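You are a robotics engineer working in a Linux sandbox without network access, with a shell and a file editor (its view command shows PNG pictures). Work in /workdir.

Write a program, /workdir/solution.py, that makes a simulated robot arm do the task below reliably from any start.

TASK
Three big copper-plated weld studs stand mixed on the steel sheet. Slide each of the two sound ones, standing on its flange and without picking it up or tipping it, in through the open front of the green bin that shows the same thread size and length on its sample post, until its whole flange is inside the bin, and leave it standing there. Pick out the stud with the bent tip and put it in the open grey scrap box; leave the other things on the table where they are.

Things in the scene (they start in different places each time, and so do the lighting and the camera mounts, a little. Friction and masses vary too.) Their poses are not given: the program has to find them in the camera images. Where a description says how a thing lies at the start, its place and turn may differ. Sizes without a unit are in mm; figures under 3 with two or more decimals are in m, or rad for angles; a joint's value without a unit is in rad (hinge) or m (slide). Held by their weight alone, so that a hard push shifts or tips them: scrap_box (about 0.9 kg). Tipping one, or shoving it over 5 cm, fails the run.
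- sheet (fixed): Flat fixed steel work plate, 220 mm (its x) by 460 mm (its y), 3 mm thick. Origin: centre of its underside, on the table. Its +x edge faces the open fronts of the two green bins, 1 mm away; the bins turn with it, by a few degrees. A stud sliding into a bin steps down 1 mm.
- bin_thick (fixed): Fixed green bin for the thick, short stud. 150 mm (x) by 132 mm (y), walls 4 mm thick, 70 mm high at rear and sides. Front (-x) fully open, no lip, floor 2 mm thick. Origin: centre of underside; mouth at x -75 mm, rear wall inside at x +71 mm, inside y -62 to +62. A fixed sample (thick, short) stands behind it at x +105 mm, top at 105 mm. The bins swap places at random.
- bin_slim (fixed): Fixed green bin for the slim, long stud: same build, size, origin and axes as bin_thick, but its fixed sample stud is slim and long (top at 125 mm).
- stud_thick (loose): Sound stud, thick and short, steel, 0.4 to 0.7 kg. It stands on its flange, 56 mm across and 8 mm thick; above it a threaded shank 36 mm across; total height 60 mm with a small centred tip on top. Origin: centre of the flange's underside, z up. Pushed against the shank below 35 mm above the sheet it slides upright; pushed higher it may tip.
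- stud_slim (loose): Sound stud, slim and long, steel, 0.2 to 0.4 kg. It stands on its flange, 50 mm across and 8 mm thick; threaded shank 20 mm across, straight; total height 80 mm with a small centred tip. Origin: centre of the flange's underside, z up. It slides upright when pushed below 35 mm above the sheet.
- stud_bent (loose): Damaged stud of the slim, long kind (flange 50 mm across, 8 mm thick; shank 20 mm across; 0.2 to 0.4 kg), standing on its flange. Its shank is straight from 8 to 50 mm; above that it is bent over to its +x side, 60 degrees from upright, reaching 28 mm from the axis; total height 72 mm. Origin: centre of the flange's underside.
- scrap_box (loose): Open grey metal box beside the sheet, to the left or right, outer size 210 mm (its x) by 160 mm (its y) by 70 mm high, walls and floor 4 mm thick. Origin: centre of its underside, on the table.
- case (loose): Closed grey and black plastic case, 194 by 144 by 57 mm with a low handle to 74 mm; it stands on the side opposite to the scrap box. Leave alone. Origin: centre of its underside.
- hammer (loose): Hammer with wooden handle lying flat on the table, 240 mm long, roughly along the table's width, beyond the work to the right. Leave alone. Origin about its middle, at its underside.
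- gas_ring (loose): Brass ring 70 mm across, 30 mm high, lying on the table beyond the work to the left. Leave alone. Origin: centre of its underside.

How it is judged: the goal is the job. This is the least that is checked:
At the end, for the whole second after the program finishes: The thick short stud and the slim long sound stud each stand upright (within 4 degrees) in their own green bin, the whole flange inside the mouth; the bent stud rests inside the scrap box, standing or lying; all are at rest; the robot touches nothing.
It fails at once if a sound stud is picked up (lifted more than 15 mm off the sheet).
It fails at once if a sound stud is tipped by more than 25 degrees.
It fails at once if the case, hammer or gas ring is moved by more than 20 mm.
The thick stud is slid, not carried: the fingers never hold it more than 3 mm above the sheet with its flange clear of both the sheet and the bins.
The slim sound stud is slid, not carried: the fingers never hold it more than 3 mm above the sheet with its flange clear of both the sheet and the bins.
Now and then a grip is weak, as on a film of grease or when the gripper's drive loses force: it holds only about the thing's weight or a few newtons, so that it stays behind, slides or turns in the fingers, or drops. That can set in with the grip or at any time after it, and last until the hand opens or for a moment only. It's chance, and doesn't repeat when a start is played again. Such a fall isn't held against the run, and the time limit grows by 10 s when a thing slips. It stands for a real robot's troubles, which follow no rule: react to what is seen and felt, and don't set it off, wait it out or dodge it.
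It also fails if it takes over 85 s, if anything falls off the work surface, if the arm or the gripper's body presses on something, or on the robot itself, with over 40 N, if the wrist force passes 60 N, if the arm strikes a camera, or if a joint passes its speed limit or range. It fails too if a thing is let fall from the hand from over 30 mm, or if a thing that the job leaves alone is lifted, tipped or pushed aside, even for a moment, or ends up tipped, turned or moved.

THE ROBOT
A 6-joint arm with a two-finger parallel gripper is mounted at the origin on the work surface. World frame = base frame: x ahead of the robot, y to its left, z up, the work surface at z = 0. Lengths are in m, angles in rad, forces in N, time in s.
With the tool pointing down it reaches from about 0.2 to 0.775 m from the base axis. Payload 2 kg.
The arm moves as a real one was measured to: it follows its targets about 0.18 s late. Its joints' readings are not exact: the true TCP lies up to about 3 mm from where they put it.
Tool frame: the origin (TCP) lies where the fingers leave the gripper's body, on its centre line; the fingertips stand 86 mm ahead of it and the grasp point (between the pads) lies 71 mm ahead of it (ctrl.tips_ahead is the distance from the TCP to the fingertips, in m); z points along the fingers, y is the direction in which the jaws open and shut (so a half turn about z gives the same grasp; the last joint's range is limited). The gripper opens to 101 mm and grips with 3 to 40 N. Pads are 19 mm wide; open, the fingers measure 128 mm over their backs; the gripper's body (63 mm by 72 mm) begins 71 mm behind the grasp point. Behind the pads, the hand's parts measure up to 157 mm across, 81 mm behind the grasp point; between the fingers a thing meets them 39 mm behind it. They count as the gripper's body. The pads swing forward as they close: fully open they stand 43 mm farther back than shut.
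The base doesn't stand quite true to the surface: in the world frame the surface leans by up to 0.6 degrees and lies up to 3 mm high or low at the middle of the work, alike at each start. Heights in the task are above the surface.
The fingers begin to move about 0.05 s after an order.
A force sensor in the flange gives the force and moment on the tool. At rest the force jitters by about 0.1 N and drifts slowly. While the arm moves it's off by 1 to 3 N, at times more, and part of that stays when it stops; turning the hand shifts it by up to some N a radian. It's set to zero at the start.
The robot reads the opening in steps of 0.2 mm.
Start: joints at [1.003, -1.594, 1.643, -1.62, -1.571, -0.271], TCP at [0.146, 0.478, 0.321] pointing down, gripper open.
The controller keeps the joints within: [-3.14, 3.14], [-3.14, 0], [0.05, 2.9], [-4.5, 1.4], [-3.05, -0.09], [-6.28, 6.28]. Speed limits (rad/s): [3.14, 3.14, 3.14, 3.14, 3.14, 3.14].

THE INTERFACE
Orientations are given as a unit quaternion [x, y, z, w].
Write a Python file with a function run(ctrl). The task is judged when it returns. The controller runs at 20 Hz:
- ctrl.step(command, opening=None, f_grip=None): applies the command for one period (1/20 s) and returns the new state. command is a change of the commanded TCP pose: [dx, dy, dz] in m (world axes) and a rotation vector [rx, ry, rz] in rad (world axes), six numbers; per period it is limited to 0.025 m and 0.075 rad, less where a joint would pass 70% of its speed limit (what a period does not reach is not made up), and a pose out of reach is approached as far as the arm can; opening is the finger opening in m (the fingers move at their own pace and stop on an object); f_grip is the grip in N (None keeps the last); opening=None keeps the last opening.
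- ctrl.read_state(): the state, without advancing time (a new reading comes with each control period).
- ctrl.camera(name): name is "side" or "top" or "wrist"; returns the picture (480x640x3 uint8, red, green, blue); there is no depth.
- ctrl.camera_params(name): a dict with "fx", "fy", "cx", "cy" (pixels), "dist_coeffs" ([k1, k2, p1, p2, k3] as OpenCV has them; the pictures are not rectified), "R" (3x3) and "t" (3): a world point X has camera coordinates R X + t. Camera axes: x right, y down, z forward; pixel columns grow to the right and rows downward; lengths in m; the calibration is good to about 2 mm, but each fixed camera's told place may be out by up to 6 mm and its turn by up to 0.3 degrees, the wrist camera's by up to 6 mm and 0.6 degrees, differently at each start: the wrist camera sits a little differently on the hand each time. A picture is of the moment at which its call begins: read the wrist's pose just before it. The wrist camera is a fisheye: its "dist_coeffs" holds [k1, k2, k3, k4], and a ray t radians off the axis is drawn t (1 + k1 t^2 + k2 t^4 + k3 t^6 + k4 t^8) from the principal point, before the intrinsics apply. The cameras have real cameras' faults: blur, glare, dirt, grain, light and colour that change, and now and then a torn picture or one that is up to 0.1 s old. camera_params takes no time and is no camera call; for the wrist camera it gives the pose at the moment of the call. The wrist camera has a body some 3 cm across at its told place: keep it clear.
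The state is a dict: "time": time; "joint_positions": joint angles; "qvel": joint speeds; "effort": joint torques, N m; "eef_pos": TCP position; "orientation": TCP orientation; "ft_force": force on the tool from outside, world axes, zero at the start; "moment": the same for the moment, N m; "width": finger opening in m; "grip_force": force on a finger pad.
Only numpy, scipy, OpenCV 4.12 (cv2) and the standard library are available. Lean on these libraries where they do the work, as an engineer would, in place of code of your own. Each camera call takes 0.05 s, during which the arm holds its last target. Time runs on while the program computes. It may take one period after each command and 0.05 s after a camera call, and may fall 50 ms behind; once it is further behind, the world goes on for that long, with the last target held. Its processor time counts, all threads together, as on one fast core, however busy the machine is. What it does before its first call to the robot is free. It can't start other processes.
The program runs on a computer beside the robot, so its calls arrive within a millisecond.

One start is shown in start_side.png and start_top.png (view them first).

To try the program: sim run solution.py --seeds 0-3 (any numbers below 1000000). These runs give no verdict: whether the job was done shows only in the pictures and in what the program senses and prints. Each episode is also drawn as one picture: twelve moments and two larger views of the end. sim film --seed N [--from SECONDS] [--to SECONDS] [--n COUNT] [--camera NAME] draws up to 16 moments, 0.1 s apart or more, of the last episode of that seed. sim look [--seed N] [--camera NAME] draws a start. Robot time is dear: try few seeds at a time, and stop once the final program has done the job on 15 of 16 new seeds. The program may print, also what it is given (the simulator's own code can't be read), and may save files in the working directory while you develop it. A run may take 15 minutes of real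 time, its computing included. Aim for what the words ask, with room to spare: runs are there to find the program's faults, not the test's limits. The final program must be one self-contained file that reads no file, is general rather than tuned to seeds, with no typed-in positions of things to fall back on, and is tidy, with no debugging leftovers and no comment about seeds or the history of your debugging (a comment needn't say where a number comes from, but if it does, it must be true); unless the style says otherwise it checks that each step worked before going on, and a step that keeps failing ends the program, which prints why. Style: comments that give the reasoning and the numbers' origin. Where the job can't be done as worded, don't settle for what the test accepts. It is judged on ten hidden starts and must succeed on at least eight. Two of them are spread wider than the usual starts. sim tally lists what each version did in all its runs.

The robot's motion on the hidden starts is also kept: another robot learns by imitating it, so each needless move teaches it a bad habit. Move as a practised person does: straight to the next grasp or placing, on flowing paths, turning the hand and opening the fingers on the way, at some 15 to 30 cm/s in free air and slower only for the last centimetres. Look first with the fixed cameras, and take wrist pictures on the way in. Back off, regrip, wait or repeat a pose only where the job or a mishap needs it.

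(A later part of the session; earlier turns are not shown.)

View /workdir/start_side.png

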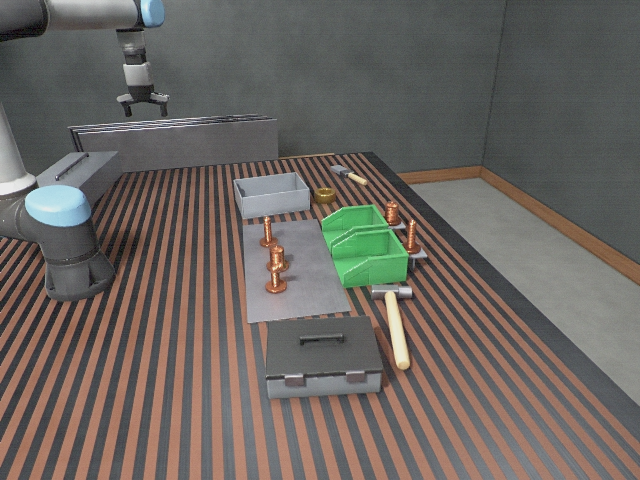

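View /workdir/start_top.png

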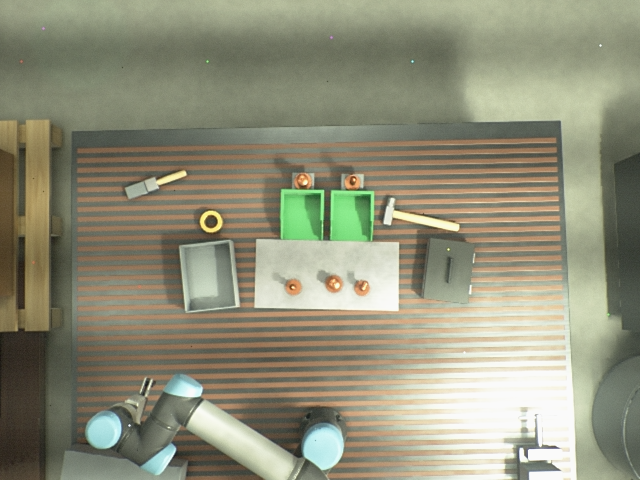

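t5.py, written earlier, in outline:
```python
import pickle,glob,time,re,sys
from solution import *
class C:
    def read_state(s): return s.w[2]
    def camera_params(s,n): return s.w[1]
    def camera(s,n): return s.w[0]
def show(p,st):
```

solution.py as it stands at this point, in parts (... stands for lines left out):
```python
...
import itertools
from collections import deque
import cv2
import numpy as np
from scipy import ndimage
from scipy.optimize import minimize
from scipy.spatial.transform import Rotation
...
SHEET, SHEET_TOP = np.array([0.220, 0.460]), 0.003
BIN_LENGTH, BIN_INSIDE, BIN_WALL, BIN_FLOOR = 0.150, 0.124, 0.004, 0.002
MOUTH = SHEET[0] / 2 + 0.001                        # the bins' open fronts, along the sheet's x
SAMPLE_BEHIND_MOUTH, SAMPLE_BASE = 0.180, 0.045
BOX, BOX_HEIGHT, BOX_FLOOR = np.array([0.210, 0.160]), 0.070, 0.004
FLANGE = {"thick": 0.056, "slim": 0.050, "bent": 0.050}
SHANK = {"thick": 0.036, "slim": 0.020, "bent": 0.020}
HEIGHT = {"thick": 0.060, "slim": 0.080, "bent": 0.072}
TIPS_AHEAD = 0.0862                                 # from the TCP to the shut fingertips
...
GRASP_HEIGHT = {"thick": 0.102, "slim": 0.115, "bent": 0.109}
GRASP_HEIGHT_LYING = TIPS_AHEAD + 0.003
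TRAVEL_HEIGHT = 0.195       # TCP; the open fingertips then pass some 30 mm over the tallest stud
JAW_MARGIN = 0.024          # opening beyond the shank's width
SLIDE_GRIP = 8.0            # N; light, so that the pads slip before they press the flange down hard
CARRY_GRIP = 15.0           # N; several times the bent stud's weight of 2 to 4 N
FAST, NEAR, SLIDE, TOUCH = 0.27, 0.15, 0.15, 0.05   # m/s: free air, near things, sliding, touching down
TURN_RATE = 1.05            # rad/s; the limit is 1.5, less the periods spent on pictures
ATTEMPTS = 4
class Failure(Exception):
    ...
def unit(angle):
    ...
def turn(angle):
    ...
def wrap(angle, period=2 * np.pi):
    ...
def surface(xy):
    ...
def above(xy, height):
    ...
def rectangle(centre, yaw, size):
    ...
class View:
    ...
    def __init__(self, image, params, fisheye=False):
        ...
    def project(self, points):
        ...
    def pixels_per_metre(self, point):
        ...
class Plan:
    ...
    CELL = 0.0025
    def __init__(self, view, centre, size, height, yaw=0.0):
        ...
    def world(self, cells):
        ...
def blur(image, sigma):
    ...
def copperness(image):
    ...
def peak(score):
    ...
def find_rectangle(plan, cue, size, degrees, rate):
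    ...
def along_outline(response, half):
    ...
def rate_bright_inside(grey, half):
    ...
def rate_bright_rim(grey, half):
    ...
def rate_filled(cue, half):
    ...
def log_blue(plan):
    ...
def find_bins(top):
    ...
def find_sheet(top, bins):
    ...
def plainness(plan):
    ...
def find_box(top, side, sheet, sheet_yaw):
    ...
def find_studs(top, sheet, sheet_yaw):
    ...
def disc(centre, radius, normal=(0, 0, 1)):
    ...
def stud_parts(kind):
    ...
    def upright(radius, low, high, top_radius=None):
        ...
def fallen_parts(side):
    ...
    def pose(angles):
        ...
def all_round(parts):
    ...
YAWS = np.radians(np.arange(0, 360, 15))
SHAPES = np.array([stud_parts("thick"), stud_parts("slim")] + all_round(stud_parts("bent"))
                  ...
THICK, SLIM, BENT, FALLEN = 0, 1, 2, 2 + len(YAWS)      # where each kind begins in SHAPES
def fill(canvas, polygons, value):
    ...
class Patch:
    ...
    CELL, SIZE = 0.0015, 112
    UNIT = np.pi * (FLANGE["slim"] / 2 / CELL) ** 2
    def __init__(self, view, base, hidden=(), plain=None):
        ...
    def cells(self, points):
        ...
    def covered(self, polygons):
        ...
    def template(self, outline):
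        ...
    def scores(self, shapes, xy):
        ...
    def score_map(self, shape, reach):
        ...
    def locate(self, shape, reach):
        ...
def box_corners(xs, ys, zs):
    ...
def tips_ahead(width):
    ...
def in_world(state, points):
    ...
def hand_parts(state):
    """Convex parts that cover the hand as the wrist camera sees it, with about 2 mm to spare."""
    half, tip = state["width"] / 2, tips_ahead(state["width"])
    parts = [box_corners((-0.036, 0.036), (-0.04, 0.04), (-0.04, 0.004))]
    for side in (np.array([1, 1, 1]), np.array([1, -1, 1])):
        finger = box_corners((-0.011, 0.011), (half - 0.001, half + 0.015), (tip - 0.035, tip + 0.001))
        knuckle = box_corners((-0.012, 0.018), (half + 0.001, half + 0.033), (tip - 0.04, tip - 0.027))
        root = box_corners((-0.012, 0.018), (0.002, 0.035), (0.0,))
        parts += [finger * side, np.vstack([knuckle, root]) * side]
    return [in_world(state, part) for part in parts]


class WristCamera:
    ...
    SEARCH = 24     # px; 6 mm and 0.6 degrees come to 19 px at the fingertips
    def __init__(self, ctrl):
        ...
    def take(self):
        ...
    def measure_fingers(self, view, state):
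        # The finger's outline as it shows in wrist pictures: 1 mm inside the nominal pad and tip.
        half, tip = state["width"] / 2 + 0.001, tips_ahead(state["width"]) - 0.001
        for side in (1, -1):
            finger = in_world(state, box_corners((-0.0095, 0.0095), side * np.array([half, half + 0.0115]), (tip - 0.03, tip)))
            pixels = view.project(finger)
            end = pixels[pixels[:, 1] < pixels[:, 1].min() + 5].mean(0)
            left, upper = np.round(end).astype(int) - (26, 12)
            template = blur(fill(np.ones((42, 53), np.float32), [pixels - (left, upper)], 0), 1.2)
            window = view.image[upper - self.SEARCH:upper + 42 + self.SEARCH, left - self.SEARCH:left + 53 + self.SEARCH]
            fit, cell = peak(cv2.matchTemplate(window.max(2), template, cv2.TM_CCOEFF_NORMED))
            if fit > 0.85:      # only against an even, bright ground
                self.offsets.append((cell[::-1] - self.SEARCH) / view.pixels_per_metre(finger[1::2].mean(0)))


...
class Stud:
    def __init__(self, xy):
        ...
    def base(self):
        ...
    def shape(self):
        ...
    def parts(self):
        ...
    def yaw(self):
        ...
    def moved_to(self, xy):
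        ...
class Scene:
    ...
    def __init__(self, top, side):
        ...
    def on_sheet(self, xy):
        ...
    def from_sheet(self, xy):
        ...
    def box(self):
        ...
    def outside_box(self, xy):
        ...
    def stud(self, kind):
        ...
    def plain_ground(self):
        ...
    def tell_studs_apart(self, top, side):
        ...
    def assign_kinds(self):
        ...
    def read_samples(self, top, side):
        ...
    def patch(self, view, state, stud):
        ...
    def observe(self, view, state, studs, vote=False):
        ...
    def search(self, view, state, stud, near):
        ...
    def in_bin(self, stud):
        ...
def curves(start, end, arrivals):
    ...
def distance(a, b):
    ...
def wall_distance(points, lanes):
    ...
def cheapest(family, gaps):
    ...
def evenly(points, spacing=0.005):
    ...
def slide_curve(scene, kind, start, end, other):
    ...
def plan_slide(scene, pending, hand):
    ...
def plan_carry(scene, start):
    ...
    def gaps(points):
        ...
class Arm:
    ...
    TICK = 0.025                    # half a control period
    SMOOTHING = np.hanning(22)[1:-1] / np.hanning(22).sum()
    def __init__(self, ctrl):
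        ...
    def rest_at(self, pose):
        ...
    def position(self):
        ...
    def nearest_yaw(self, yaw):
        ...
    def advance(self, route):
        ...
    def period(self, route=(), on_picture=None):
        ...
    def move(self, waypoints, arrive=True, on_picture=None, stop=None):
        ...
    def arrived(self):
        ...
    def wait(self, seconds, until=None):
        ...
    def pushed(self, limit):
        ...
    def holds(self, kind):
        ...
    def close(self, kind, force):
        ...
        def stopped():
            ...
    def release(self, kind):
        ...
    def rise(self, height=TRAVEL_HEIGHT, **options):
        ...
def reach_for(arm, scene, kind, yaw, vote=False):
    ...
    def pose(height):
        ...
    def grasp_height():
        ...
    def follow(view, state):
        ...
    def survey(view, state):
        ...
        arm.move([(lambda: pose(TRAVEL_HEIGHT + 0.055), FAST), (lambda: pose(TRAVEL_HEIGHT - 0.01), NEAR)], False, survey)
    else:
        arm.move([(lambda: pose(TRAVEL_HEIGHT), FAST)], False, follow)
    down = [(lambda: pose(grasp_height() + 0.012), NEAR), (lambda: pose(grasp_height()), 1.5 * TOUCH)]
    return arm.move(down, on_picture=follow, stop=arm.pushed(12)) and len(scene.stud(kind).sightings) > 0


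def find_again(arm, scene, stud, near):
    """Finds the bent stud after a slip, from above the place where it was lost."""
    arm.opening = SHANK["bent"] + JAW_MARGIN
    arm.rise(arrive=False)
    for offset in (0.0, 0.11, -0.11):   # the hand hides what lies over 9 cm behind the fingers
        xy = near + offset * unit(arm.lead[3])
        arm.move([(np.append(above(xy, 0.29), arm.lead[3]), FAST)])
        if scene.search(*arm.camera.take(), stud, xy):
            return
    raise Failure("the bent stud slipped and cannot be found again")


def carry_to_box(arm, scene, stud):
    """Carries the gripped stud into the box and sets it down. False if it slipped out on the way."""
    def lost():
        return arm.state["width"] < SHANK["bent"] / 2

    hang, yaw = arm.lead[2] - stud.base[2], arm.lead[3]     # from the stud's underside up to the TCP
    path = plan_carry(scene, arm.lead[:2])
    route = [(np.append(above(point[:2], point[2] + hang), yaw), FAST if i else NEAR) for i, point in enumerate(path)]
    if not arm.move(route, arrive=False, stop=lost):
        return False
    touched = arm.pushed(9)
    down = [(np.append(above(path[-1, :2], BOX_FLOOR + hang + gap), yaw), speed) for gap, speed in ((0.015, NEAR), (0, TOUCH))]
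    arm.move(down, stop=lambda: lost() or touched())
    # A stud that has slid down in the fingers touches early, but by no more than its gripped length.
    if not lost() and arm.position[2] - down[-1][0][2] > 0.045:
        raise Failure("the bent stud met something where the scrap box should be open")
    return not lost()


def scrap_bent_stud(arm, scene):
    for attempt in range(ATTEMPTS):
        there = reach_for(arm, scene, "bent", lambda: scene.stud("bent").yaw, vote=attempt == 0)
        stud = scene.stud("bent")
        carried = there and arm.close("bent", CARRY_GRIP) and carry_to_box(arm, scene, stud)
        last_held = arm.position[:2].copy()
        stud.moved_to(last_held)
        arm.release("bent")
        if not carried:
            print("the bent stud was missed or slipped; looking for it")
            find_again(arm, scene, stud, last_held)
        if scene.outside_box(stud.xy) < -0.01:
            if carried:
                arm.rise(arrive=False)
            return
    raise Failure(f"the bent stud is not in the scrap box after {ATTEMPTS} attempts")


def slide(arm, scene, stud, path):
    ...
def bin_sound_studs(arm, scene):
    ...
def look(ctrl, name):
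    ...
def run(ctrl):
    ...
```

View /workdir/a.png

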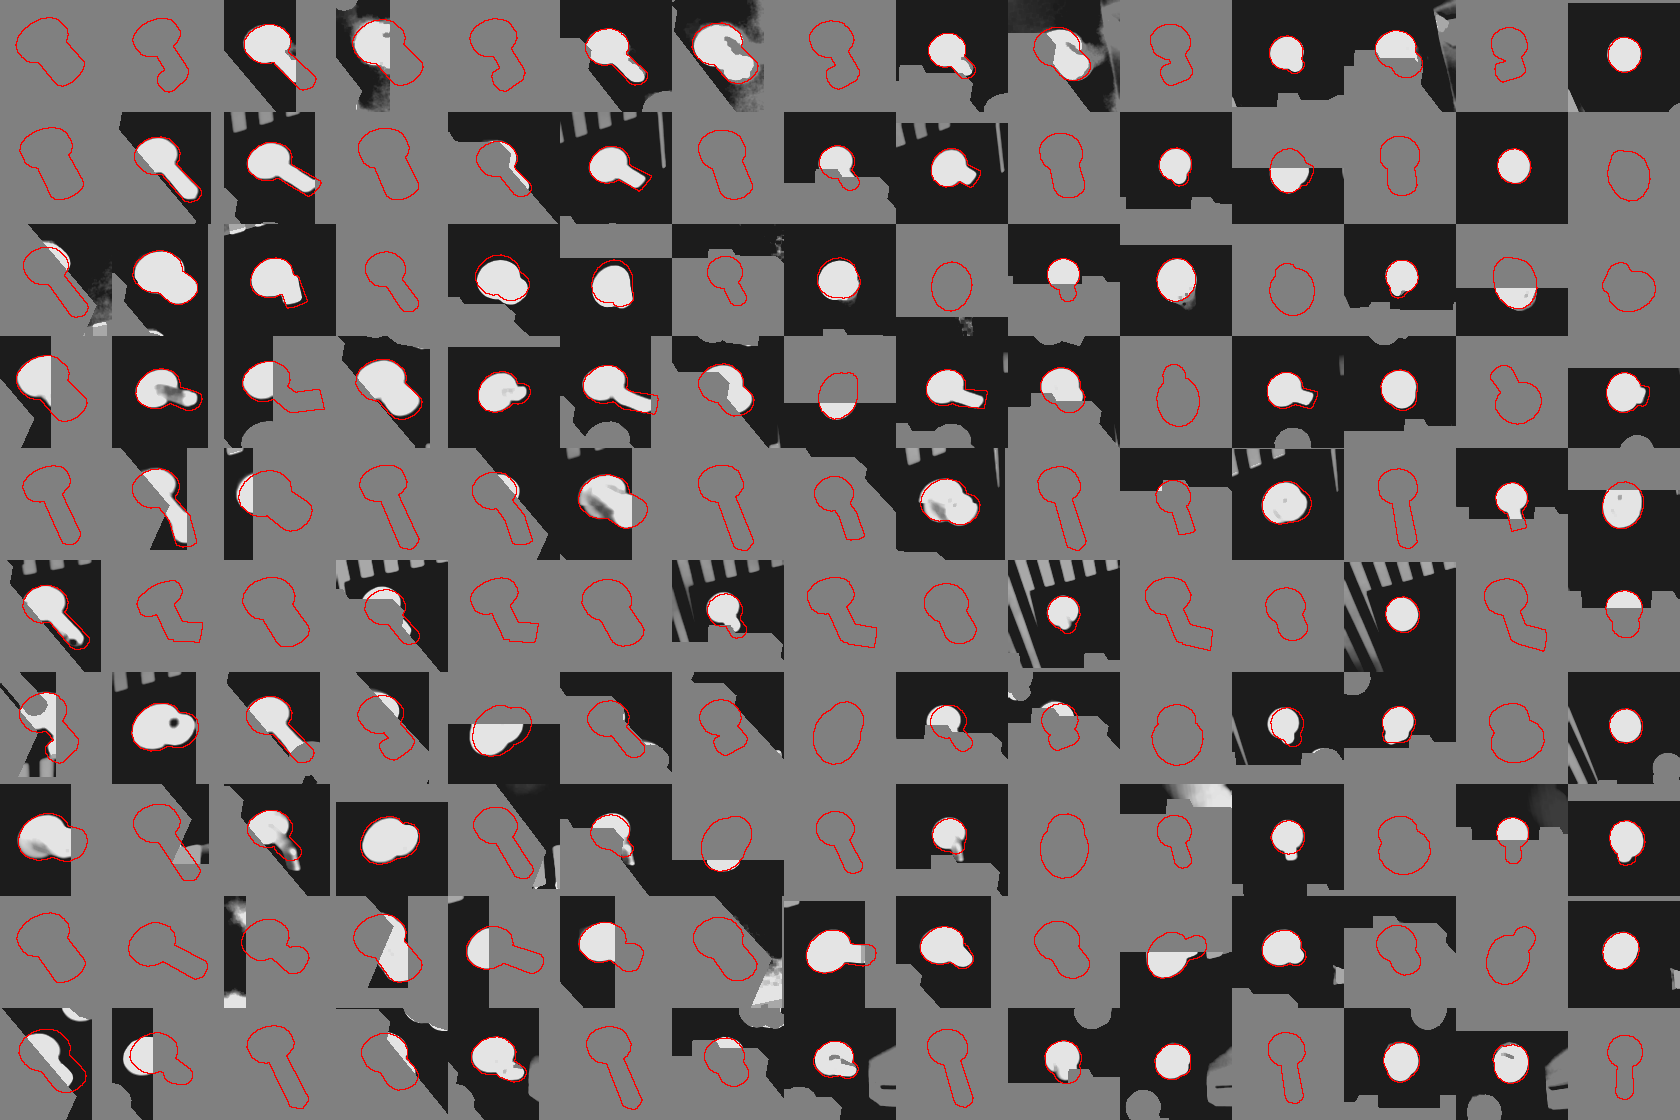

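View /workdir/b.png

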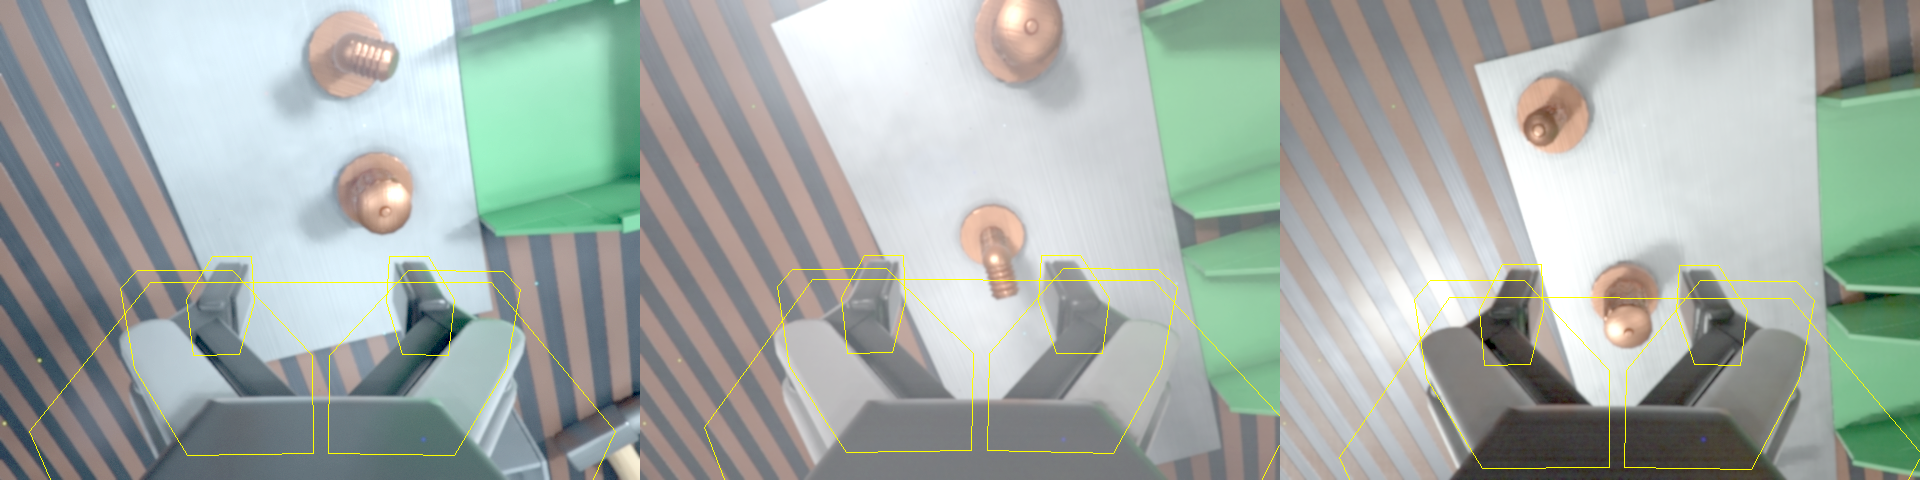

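```bash
cd /workdir; python3 - <<'E'
s=open('solution.py').read()
s=s.replace("box_corners((-0.036, 0.036), (-0.04, 0.04), (-0.04, 0.004))","box_corners((-0.033, 0.033), (-0.04, 0.04), (-0.06, -0.027))")
s=s.replace("box_corners((-0.012, 0.018), (half + 0.001, half + 0.033), (tip - 0.04, tip - 0.027))","box_corners((-0.008, 0.011), (half + 0.002, half + 0.033), (tip - 0.045, tip - 0.035))")
s=s.replace("box_corners((-0.012, 0.018), (0.002, 0.035), (0.0,))","box_corners((-0.008, 0.011), (0.005, 0.04), (-0.015,))")
s=s.replace("box_corners((-0.0095, 0.0095), side","box_corners((-0.0087, 0.0087), side")
s=s.replace("1 mm inside the nominal pad and tip","blur takes about 1 mm off its nominal size")
open('solution.py','w').write(s)
E
cat > wrap.py <<'E'

import pickle as _pk, os as _os
_run=run
class _C:
    def __init__(s,c): s.c=c; s.log=[]; s.pics=[]; s.ev=[]
    def read_state(s): return s.c.read_state()
    def camera_params(s,n): return s.c.camera_params(n)
    def camera(s,n):
        st=s.c.read_state(); p=s.c.camera_params(n); im=s.c.camera(n); s.pics.append((n,im,p,st)); return im
    def step(s,cmd,opening=None,f_grip=None):
        if 'HOOK' in globals(): opening,f_grip=HOOK(s,opening,f_grip)
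        st=s.c.step(cmd,opening=opening,f_grip=f_grip); s.log.append((np.array(cmd),opening,st)); return st
def run(ctrl):
    c=_C(ctrl); G=globals()
    def T(): return '%.2f'%ctrl.read_state()['time']
    def tr(name,post):
        f=G[name]
        def g(*a,**k):
            r=f(*a,**k); print(T(),name,post(r,*a)); return r
        G[name]=g
    def pr(r,arm,sc,kind,*a):
        s=sc.stud(kind); S=np.array(s.sightings)
        return r,kind,sc.on_sheet(s.xy).round(3).tolist(),'n',len(S),'spread',(np.ptp(S,axis=0)*1e3).round(1).tolist() if len(S) else None,'yaw',int(np.degrees(arm.lead[3])),'shape',s.shape,'cal',len(arm.camera.offsets),'bentvote',[round(float(x.votes[BENT:].max()-x.votes[SLIM]),2) for x in sc.studs if x.kind!='thick']
    tr('reach_for',pr); tr('carry_to_box',lambda r,arm,*a:(r,round(arm.state['width'],4))); tr('slide',lambda r,arm,sc,st,p:(r,round(arm.state['width'],4),len(p)*5))
    tr('find_again',lambda r,arm,sc,st,n:(st.xy.round(3),st.shape,round(st.votes[BENT:].max(),2)))
    ib=Scene.in_bin
    def ib2(s,st): print(T(),'in_bin',st.kind,((s.on_sheet(st.xy)-(MOUTH,s.lane_of[st.kind]))*1e3).round(1),len(st.sightings)); return ib(s,st)
    Scene.in_bin=ib2
    try: _run(c)
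    finally:
        name='d/r_%.5f.pkl'%(-ctrl.camera_params('top')['t'][0]); print('SAVED',name)
        _pk.dump({'log':c.log,'pics':c.pics},open(name,'wb'))
E
cat > go.sh <<'E'
#!/bin/bash
cat solution.py $2 wrap.py > dev.py; sim run dev.py --seeds $1 > run.log; awk '/^seed [0-9]+:/{s=$2;sub(":","",s)} /SAVED/{print "mv "$2" d/run"s".pkl"}' run.log | sh; grep -v SAVED run.log
E
chmod +x go.sh; python3 t5.py | tail -5; ./go.sh 0-2
```

View /workdir/b.png

```text
d/e_44426.pkl 24 0.81 [[-0.3, 0.4], [0.3, 0.9], [-0.3, 0.4]]
d/e_45184.pkl 0 1.16 [[-0.3, -0.6], [-0.2, -0.6], [-0.3, -0.7]]
d/e_47856.pkl 0 0.91 [[0.6, -0.6], [0.1, 0.9], [0.6, 0.4]]
d/e_51067.pkl 1 0.8 [[0.2, 0.2], [-0.1, 0.7], [0.2, 0.2]]
[(array([20., -0.,  9.]), array([-23.,  -0.,  23.]), array([31., 23., 10.])), (array([20.,  0.,  9.]), array([-23.,   0.,  23.]), array([ 31., -23.,  10.]))]
seed 0: ran (23.62 s, 0.22 s of it while the program computed)
  peaks (forces smoothed over 0.04 s; joint_speed as a share of its limit): {'wrist_N': 4.48, 'joint_speed': 0.41}
  printed:
    5.07 reach_for (True, 'bent', [0.025, 0.016], 'n', 5, 'spread', [0.6, 0.8], 'yaw', 29, 'shape', 16, 'cal', 25, 'bentvote', [-0.02, 0.26])
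    8.57 carry_to_box (True, 0.0194)
    11.52 reach_for (True, 'thick', [0.026, 0.115], 'n', 5, 'spread', [0.5, 1.0], 'yaw', -3, 'shape', 0, 'cal', 25, 'bentvote', [-0.02, 0.26])
    14.57 slide (True, 0.0355, 285)
    15.12 in_bin thick [63.8  1.2] 2
    17.92 reach_for (True, 'slim', [0.02, -0.132], 'n', 5, 'spread', [0.2, 1.0], 'yaw', -6, 'shape', 1, 'cal', 25, 'bentvote', [-0.02, 0.26])
    21.12 slide (True, 0.0196, 320)
    21.62 in_bin slim [63.8 -1.1] 1
    done: the bent stud is in the scrap box and both sound studs stand in their bins
seed 1: ran (21.34 s, 0.39 s of it while the program computed)
  peaks (forces smoothed over 0.04 s; joint_speed as a share of its limit): {'wrist_N': 4.57, 'joint_speed': 0.45}
  printed:
    4.72 reach_for (True, 'bent', [-0.022, -0.103], 'n', 5, 'spread', [0.2, 0.4], 'yaw', 145, 'shape', 12, 'cal', 25, 'bentvote', [0.38, -0.94])
    7.78 carry_to_box (True, 0.0201)
    11.12 reach_for (True, 'thick', [0.045, -0.018], 'n', 5, 'spread', [1.6, 1.0], 'yaw', 207, 'shape', 0, 'cal', 25, 'bentvote', [0.38, -0.94])
    13.43 slide (True, 0.0355, 170)
    14.03 in_bin thick [63.2  3.6] 2
    16.27 reach_for (True, 'slim', [-0.013, 0.121], 'n', 5, 'spread', [0.3, 0.7], 'yaw', 257, 'shape', 1, 'cal', 25, 'bentvote', [0.38, -0.94])
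    18.68 slide (True, 0.0194, 200)
    19.23 in_bin slim [64.3  1.5] 2
    done: the bent stud is in the scrap box and both sound studs stand in their bins
seed 2: ran (26.98 s, 0.23 s of it while the program computed)
  peaks (forces smoothed over 0.04 s; joint_speed as a share of its limit): {'wrist_N': 5.45, 'joint_speed': 0.52}
  printed:
    3.88 reach_for (True, 'bent', [0.025, 0.06], 'n', 5, 'spread', [0.6, 0.8], 'yaw', 121, 'shape', 10, 'cal', 19, 'bentvote', [0.48, -0.33])
    7.38 carry_to_box (True, 0.0214)
    11.97 reach_for (True, 'thick', [-0.024, -0.009], 'n', 5, 'spread', [0.1, 0.1], 'yaw', 52, 'shape', 0, 'cal', 25, 'bentvote', [0.48, -0.33])
    15.43 slide (True, 0.0355, 225)
    16.02 in_bin thick [66.3  0.3] 2
    19.88 reach_for (True, 'slim', [-0.061, 0.123], 'n', 5, 'spread', [0.0, 0.0], 'yaw', 70, 'shape', 1, 'cal', 25, 'bentvote', [0.48, -0.33])
    23.52 slide (True, 0.0194, 245)
    24.07 in_bin slim [67.1  1. ] 2
    done: the bent stud is in the scrap box and both sound studs stand in their bins
seed 0 drawn, picture: /workdir/pics/film_29_0.png
seed 1 drawn, picture: /workdir/pics/film_29_1.png
seed 2 drawn, picture: /workdir/pics/film_29_2.png
3 run
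```

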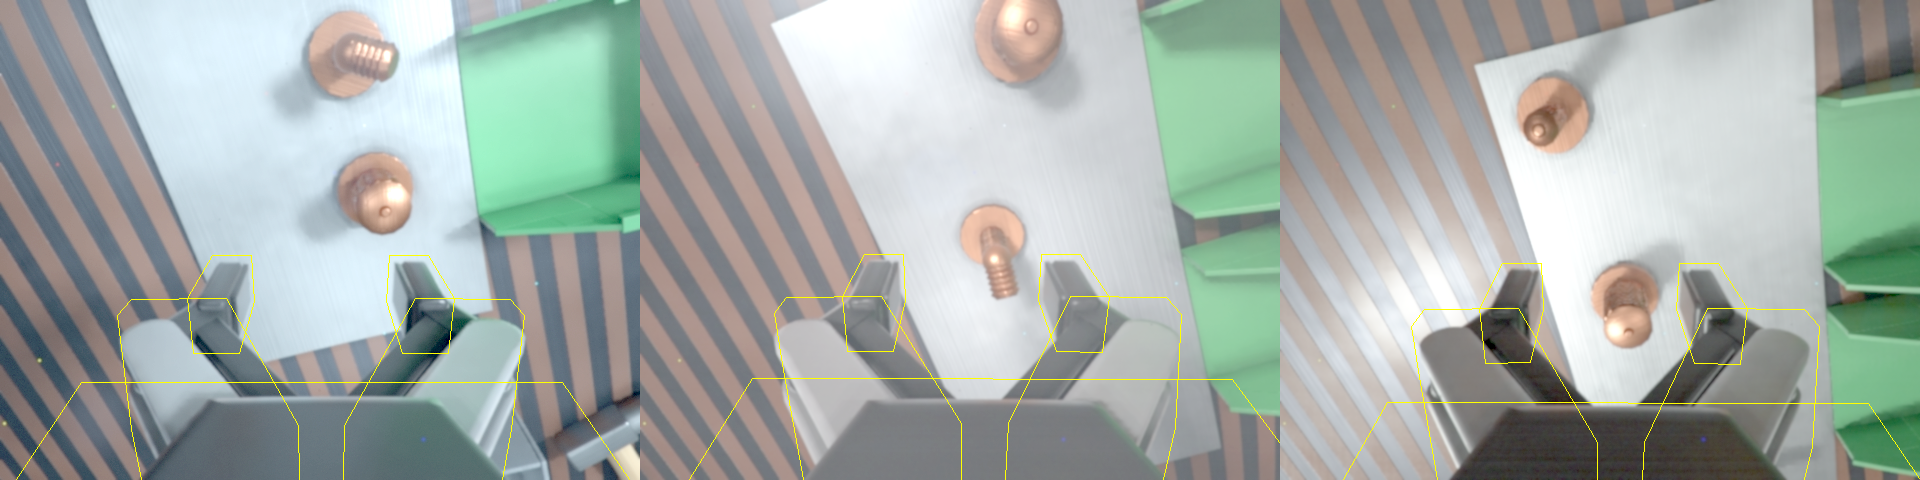

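```bash
cd /workdir; cat > pl.py <<'E'
import pickle,sys,cv2,numpy as np
from scipy.spatial.transform import Rotation as Ro
rows=[]
for sd in sys.argv[1:]:
    L=pickle.load(open('d/run%s.pkl'%sd,'rb'))['log']; S=[l[2] for l in L]
    t=np.array([s['time'] for s in S]);p=np.array([s['eef_pos'] for s in S]);F=np.array([s['ft_force'] for s in S])
    v=np.linalg.norm(np.gradient(p,t,axis=0),axis=1); X=Ro.from_quat([s['orientation'] for s in S]).apply((1,0,0)); yaw=np.unwrap(np.arctan2(X[:,1],X[:,0]))
    im=np.full((420,1500,3),255,'u1')
    def line(y,y0,k,c,n):
        cv2.line(im,(0,y0),(1500,y0),(220,220,220)); cv2.polylines(im,[np.c_[t*1480/t[-1],y0-y*k].astype('i4')],False,c,1,cv2.LINE_AA); cv2.putText(im,n,(5+150*line.i,12),0,.45,c); line.i+=1
    line.i=0
    for k in range(int(t[-1])+1): x=int(k*1480/t[-1]);cv2.line(im,(x,20),(x,420),(235,235,235));cv2.putText(im,str(k),(x,415),0,.4,(0,0,0))
    line(v,140,400,(0,0,0),'speed .3=120px');line(p[:,2]-.1,140,500,(255,0,0),'z');line(np.gradient(yaw,t),180,30,(0,140,255),'yawrate')
    line(F[:,2],280,8,(0,0,255),'Fz 8px/N');line(np.hypot(F[:,0],F[:,1]),280,8,(0,160,0),'Fxy');line(np.array([s['grip_force'] for s in S]),400,4,(200,0,200),'grip');line(np.array([s['width'] for s in S]),400,1000,(120,120,0),'width')
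    m=np.full((420,420,3),255,'u1'); cv2.polylines(m,[np.c_[210-p[:,1]*380,380-p[:,0]*500].astype('i4')],False,(0,0,0),1,cv2.LINE_AA)
    rows.append(np.hstack([im,m]))
cv2.imwrite('a.png',np.vstack(rows))
E
python3 pl.py 0 1 2
```

View /workdir/a.png

View /workdir/pics/film_29_2.png

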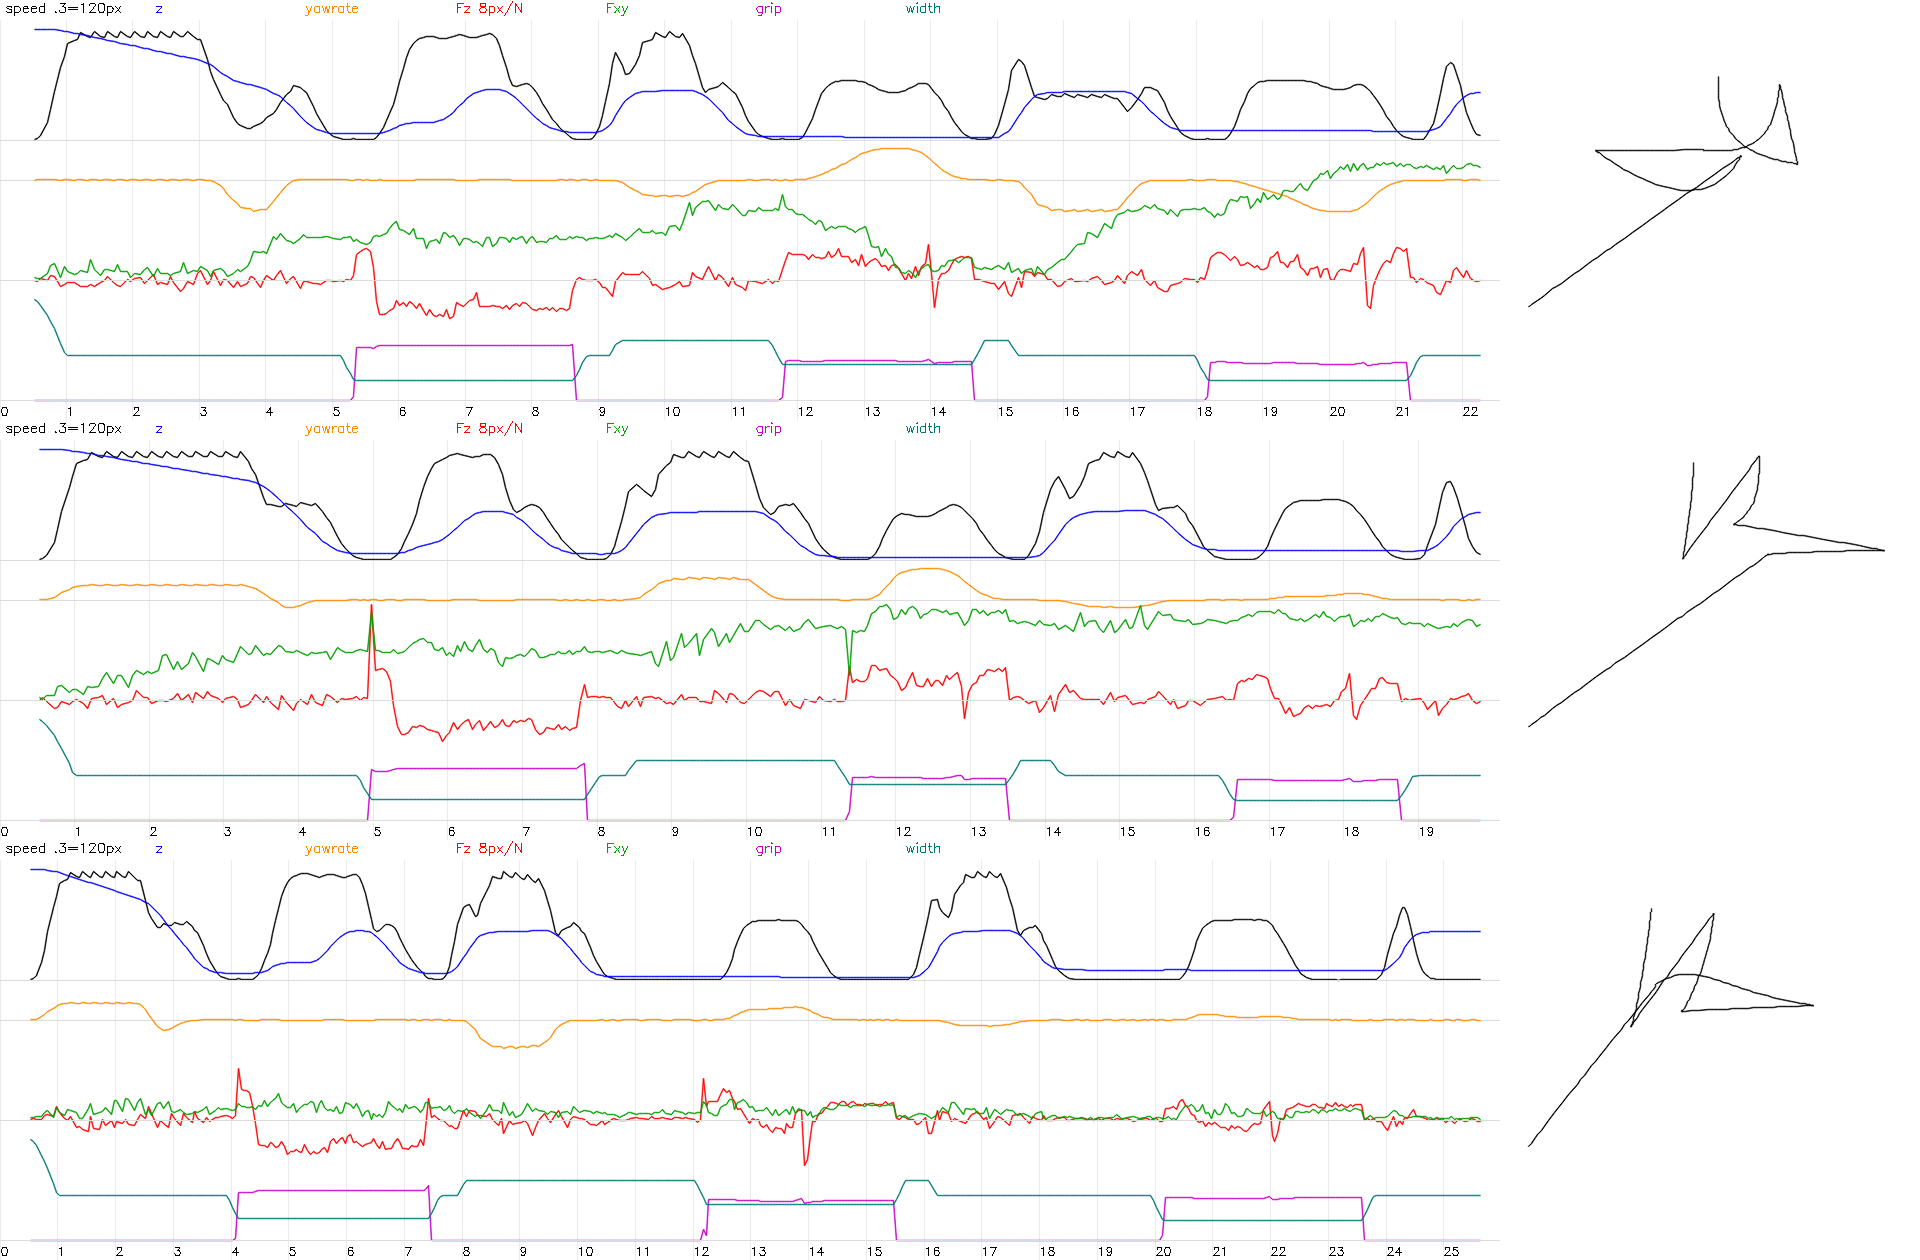

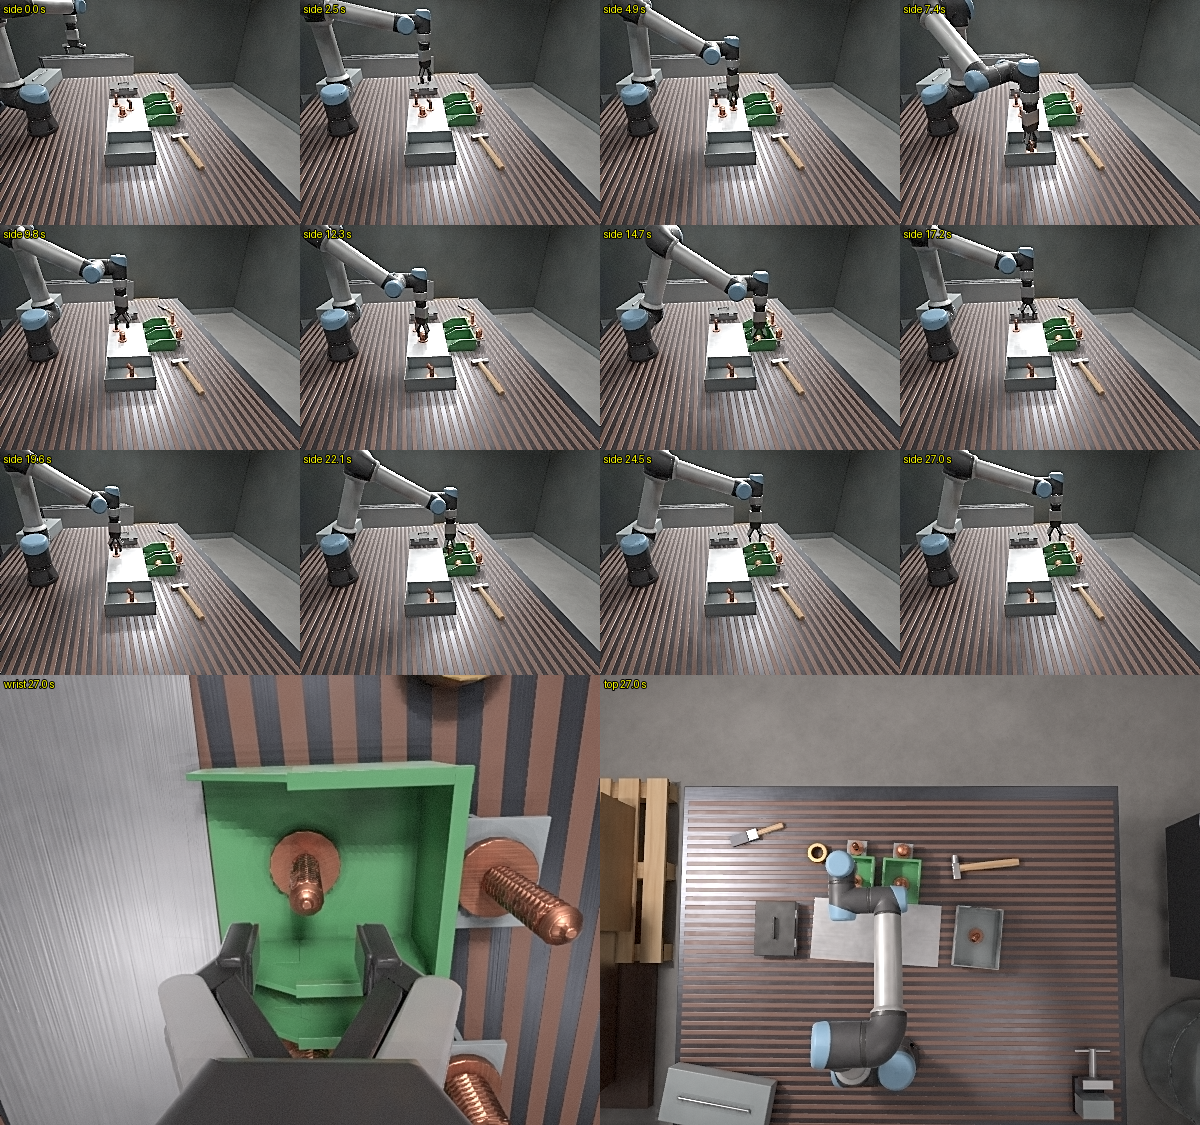

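```bash
cd /workdir; cat > t6.py <<'E'
import pickle,sys
from solution import *
from t5 import C,show
L=pickle.load(open('d/run2.pkl','rb'))['log']
p=L[0][2]['eef_pos']+np.cumsum([l[0][:3] for l in L],0)
for i in range(0,len(L),1):
    s=L[i][2]
    if np.abs(s['qvel']).max()>1.45 or (i%25==0): print(round(s['time'],2),(L[i][0][[0,1,2,5]]*1e3).round(1),((p[i]-s['eef_pos'])*1e3).round(1),s['qvel'].round(2))
R=[]
for sd in sys.argv[1:]:
    P=pickle.load(open('d/run%s.pkl'%sd,'rb'))['pics']
    sc=Scene(*[View(np.median([x[1] for x in P if x[0]==n],0),[x[2] for x in P if x[0]==n][0]) for n in('top','side')])
    c=C();cam=WristCamera(c);row=[];print(sd,'initial',int(np.degrees(sc.stud('bent').yaw)),end=': ')
    for x in P[6:]:
        c.w=x[1:];v,s=cam.take();n=len(sc.stud('bent').sightings);v0=sc.stud('bent').votes.copy();sc.observe(v,s,sc.studs,True);b=sc.stud('bent')
        if (b.votes[:FALLEN]!=v0[:FALLEN]).any():
            print('%.1f:%d/%d'%(s['time'],np.degrees(b.yaw),15*np.argmax((b.votes[:FALLEN]-v0[:FALLEN])[BENT:])),end=' ')
            q=v.project(b.base+(0,0,.03)).astype(int); g=(np.sqrt(v.image/np.percentile(v.image,98)).clip(0,1)*255).astype('u1')
            for pp in b.parts: cv2.polylines(g,[cv2.convexHull(v.project(pp).astype('i4'))],True,(0,255,255))
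            row.append(cv2.getRectSubPix(g,(200,200),tuple(map(float,q)))[...,::-1])
        if s['eef_pos'][2]<.114: break
    print(); row=(row[:4]+row[-5:]+[row[0]*0]*9)[:9];R.append(np.hstack(row))
cv2.imwrite('a.png',np.vstack(R))
E
python3 t6.py 0 1 2
```

View /workdir/a.png

```text
0.53 [ 0.2 -0.2 -0.   0.6] [ 0.2 -0.2 -0. ] [-0. -0.  0. -0. -0. -0.]
2.17 [ 9.2 -9.7 -1.9 29.5] [ 30.8 -33.7  -6.5] [-0.51  0.16 -0.05 -0.12  0.   -1.08]
3.83 [-0.  0.  0.  0.] [-0.   0.  -0.7] [ 0.    0.01  0.01 -0.02 -0.    0.  ]
5.12 [ -2.6 -13.2  -0.1   0. ] [ -4.7 -44.3   0.3] [-0.55 -0.08  0.09 -0.01  0.   -0.54]
6.38 [-0.3 -3.1 -4.8  0. ] [ -3.3 -22.9  -9.3] [-0.3   0.19 -0.11 -0.09 -0.   -0.3 ]
7.62 [0.  0.  0.6 0. ] [ 0.  -0.   0.6] [ 0. -0. -0.  0. -0. -0.]
8.93 [ -0.7  20.2   0.3 -69.9] [-2.6 52.7  0.6] [ 0.55 -0.19  0.15  0.04 -0.    1.49]
9.12 [ -0.7  20.2   0.3 -69.9] [-2.6 53.9  0.6] [ 0.59 -0.1   0.08  0.03 -0.    1.51]
9.22 [ -0.7  20.2   0.3 -69.6] [-2.5 46.9  0.5] [ 0.54 -0.06  0.04  0.02 -0.    1.32]
9.32 [ -0.6  17.   -0.5 -58.7] [-2.6 52.3 -0.1] [ 0.61 -0.02  0.    0.01 -0.    1.5 ]
10.88 [-0.  -0.1 -0.   0. ] [-0.4  4.3  0. ] [-0. -0.  0. -0. -0. -0.]
12.43 [ 0.3 -0.2 -0.   0.5] [-0.   4.3 -0. ] [ 0. -0. -0.  0. -0. -0.]
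13.68 [ 7.2 -1.9 -0.1 22.5] [24.  -2.8 -0.2] [-0.02  0.3  -0.4   0.09  0.   -0.44]
14.93 [0. 0. 0. 0.] [-0.2  4.6 -0. ] [-0. -0.  0. -0.  0. -0.]
16.32 [ -9.9   9.6   2.9 -10.1] [-16.8  20.2  20.4] [ 0.05 -0.24 -0.1   0.34 -0.    0.1 ]
18.02 [ 0.2 -0.1 -5.9  0. ] [ -0.1   4.5 -16.9] [ 0.    0.16  0.18 -0.33  0.    0.  ]
19.68 [-0.  0.  0.  0.] [-0.2  4.6  0.1] [ 0.  0.  0. -0.  0. -0.]
20.98 [ 7.3 -1.8 -0.   8. ] [23.9 -2.  -0.1] [-0.13  0.27 -0.29  0.02 -0.   -0.32]
22.23 [ 2.6 -0.3 -0.   2.8] [12.5  2.9  0. ] [-0.03  0.18 -0.26  0.08 -0.   -0.12]
23.48 [0. 0. 0. 0.] [-0.2  4.6 -0.1] [ 0. -0.  0. -0.  0. -0.]
24.82 [0. 0. 0. 0.] [-0.3  4.6  0.3] [-0.   -0.   -0.    0.01  0.    0.  ]
0 initial 73: 3.0:176/210 3.2:164/195 3.4:-157/210 3.6:-152/210 3.8:-150/210 4.0:-150/210 4.2:-150/210 4.4:-150/210 4.6:-150/210 4.8:-150/210 5.0:-150/210 
1 initial 151: 3.2:151/135 3.4:145/135 3.6:145/150 3.8:145/120 4.0:145/120 4.2:145/120 4.4:144/150 4.6:144/150 
2 initial 132: 2.2:120/135 2.4:121/150 2.6:121/135 2.8:121/105 3.0:121/135 3.2:121/105 3.4:121/135 3.6:122/135 3.8:123/135
```

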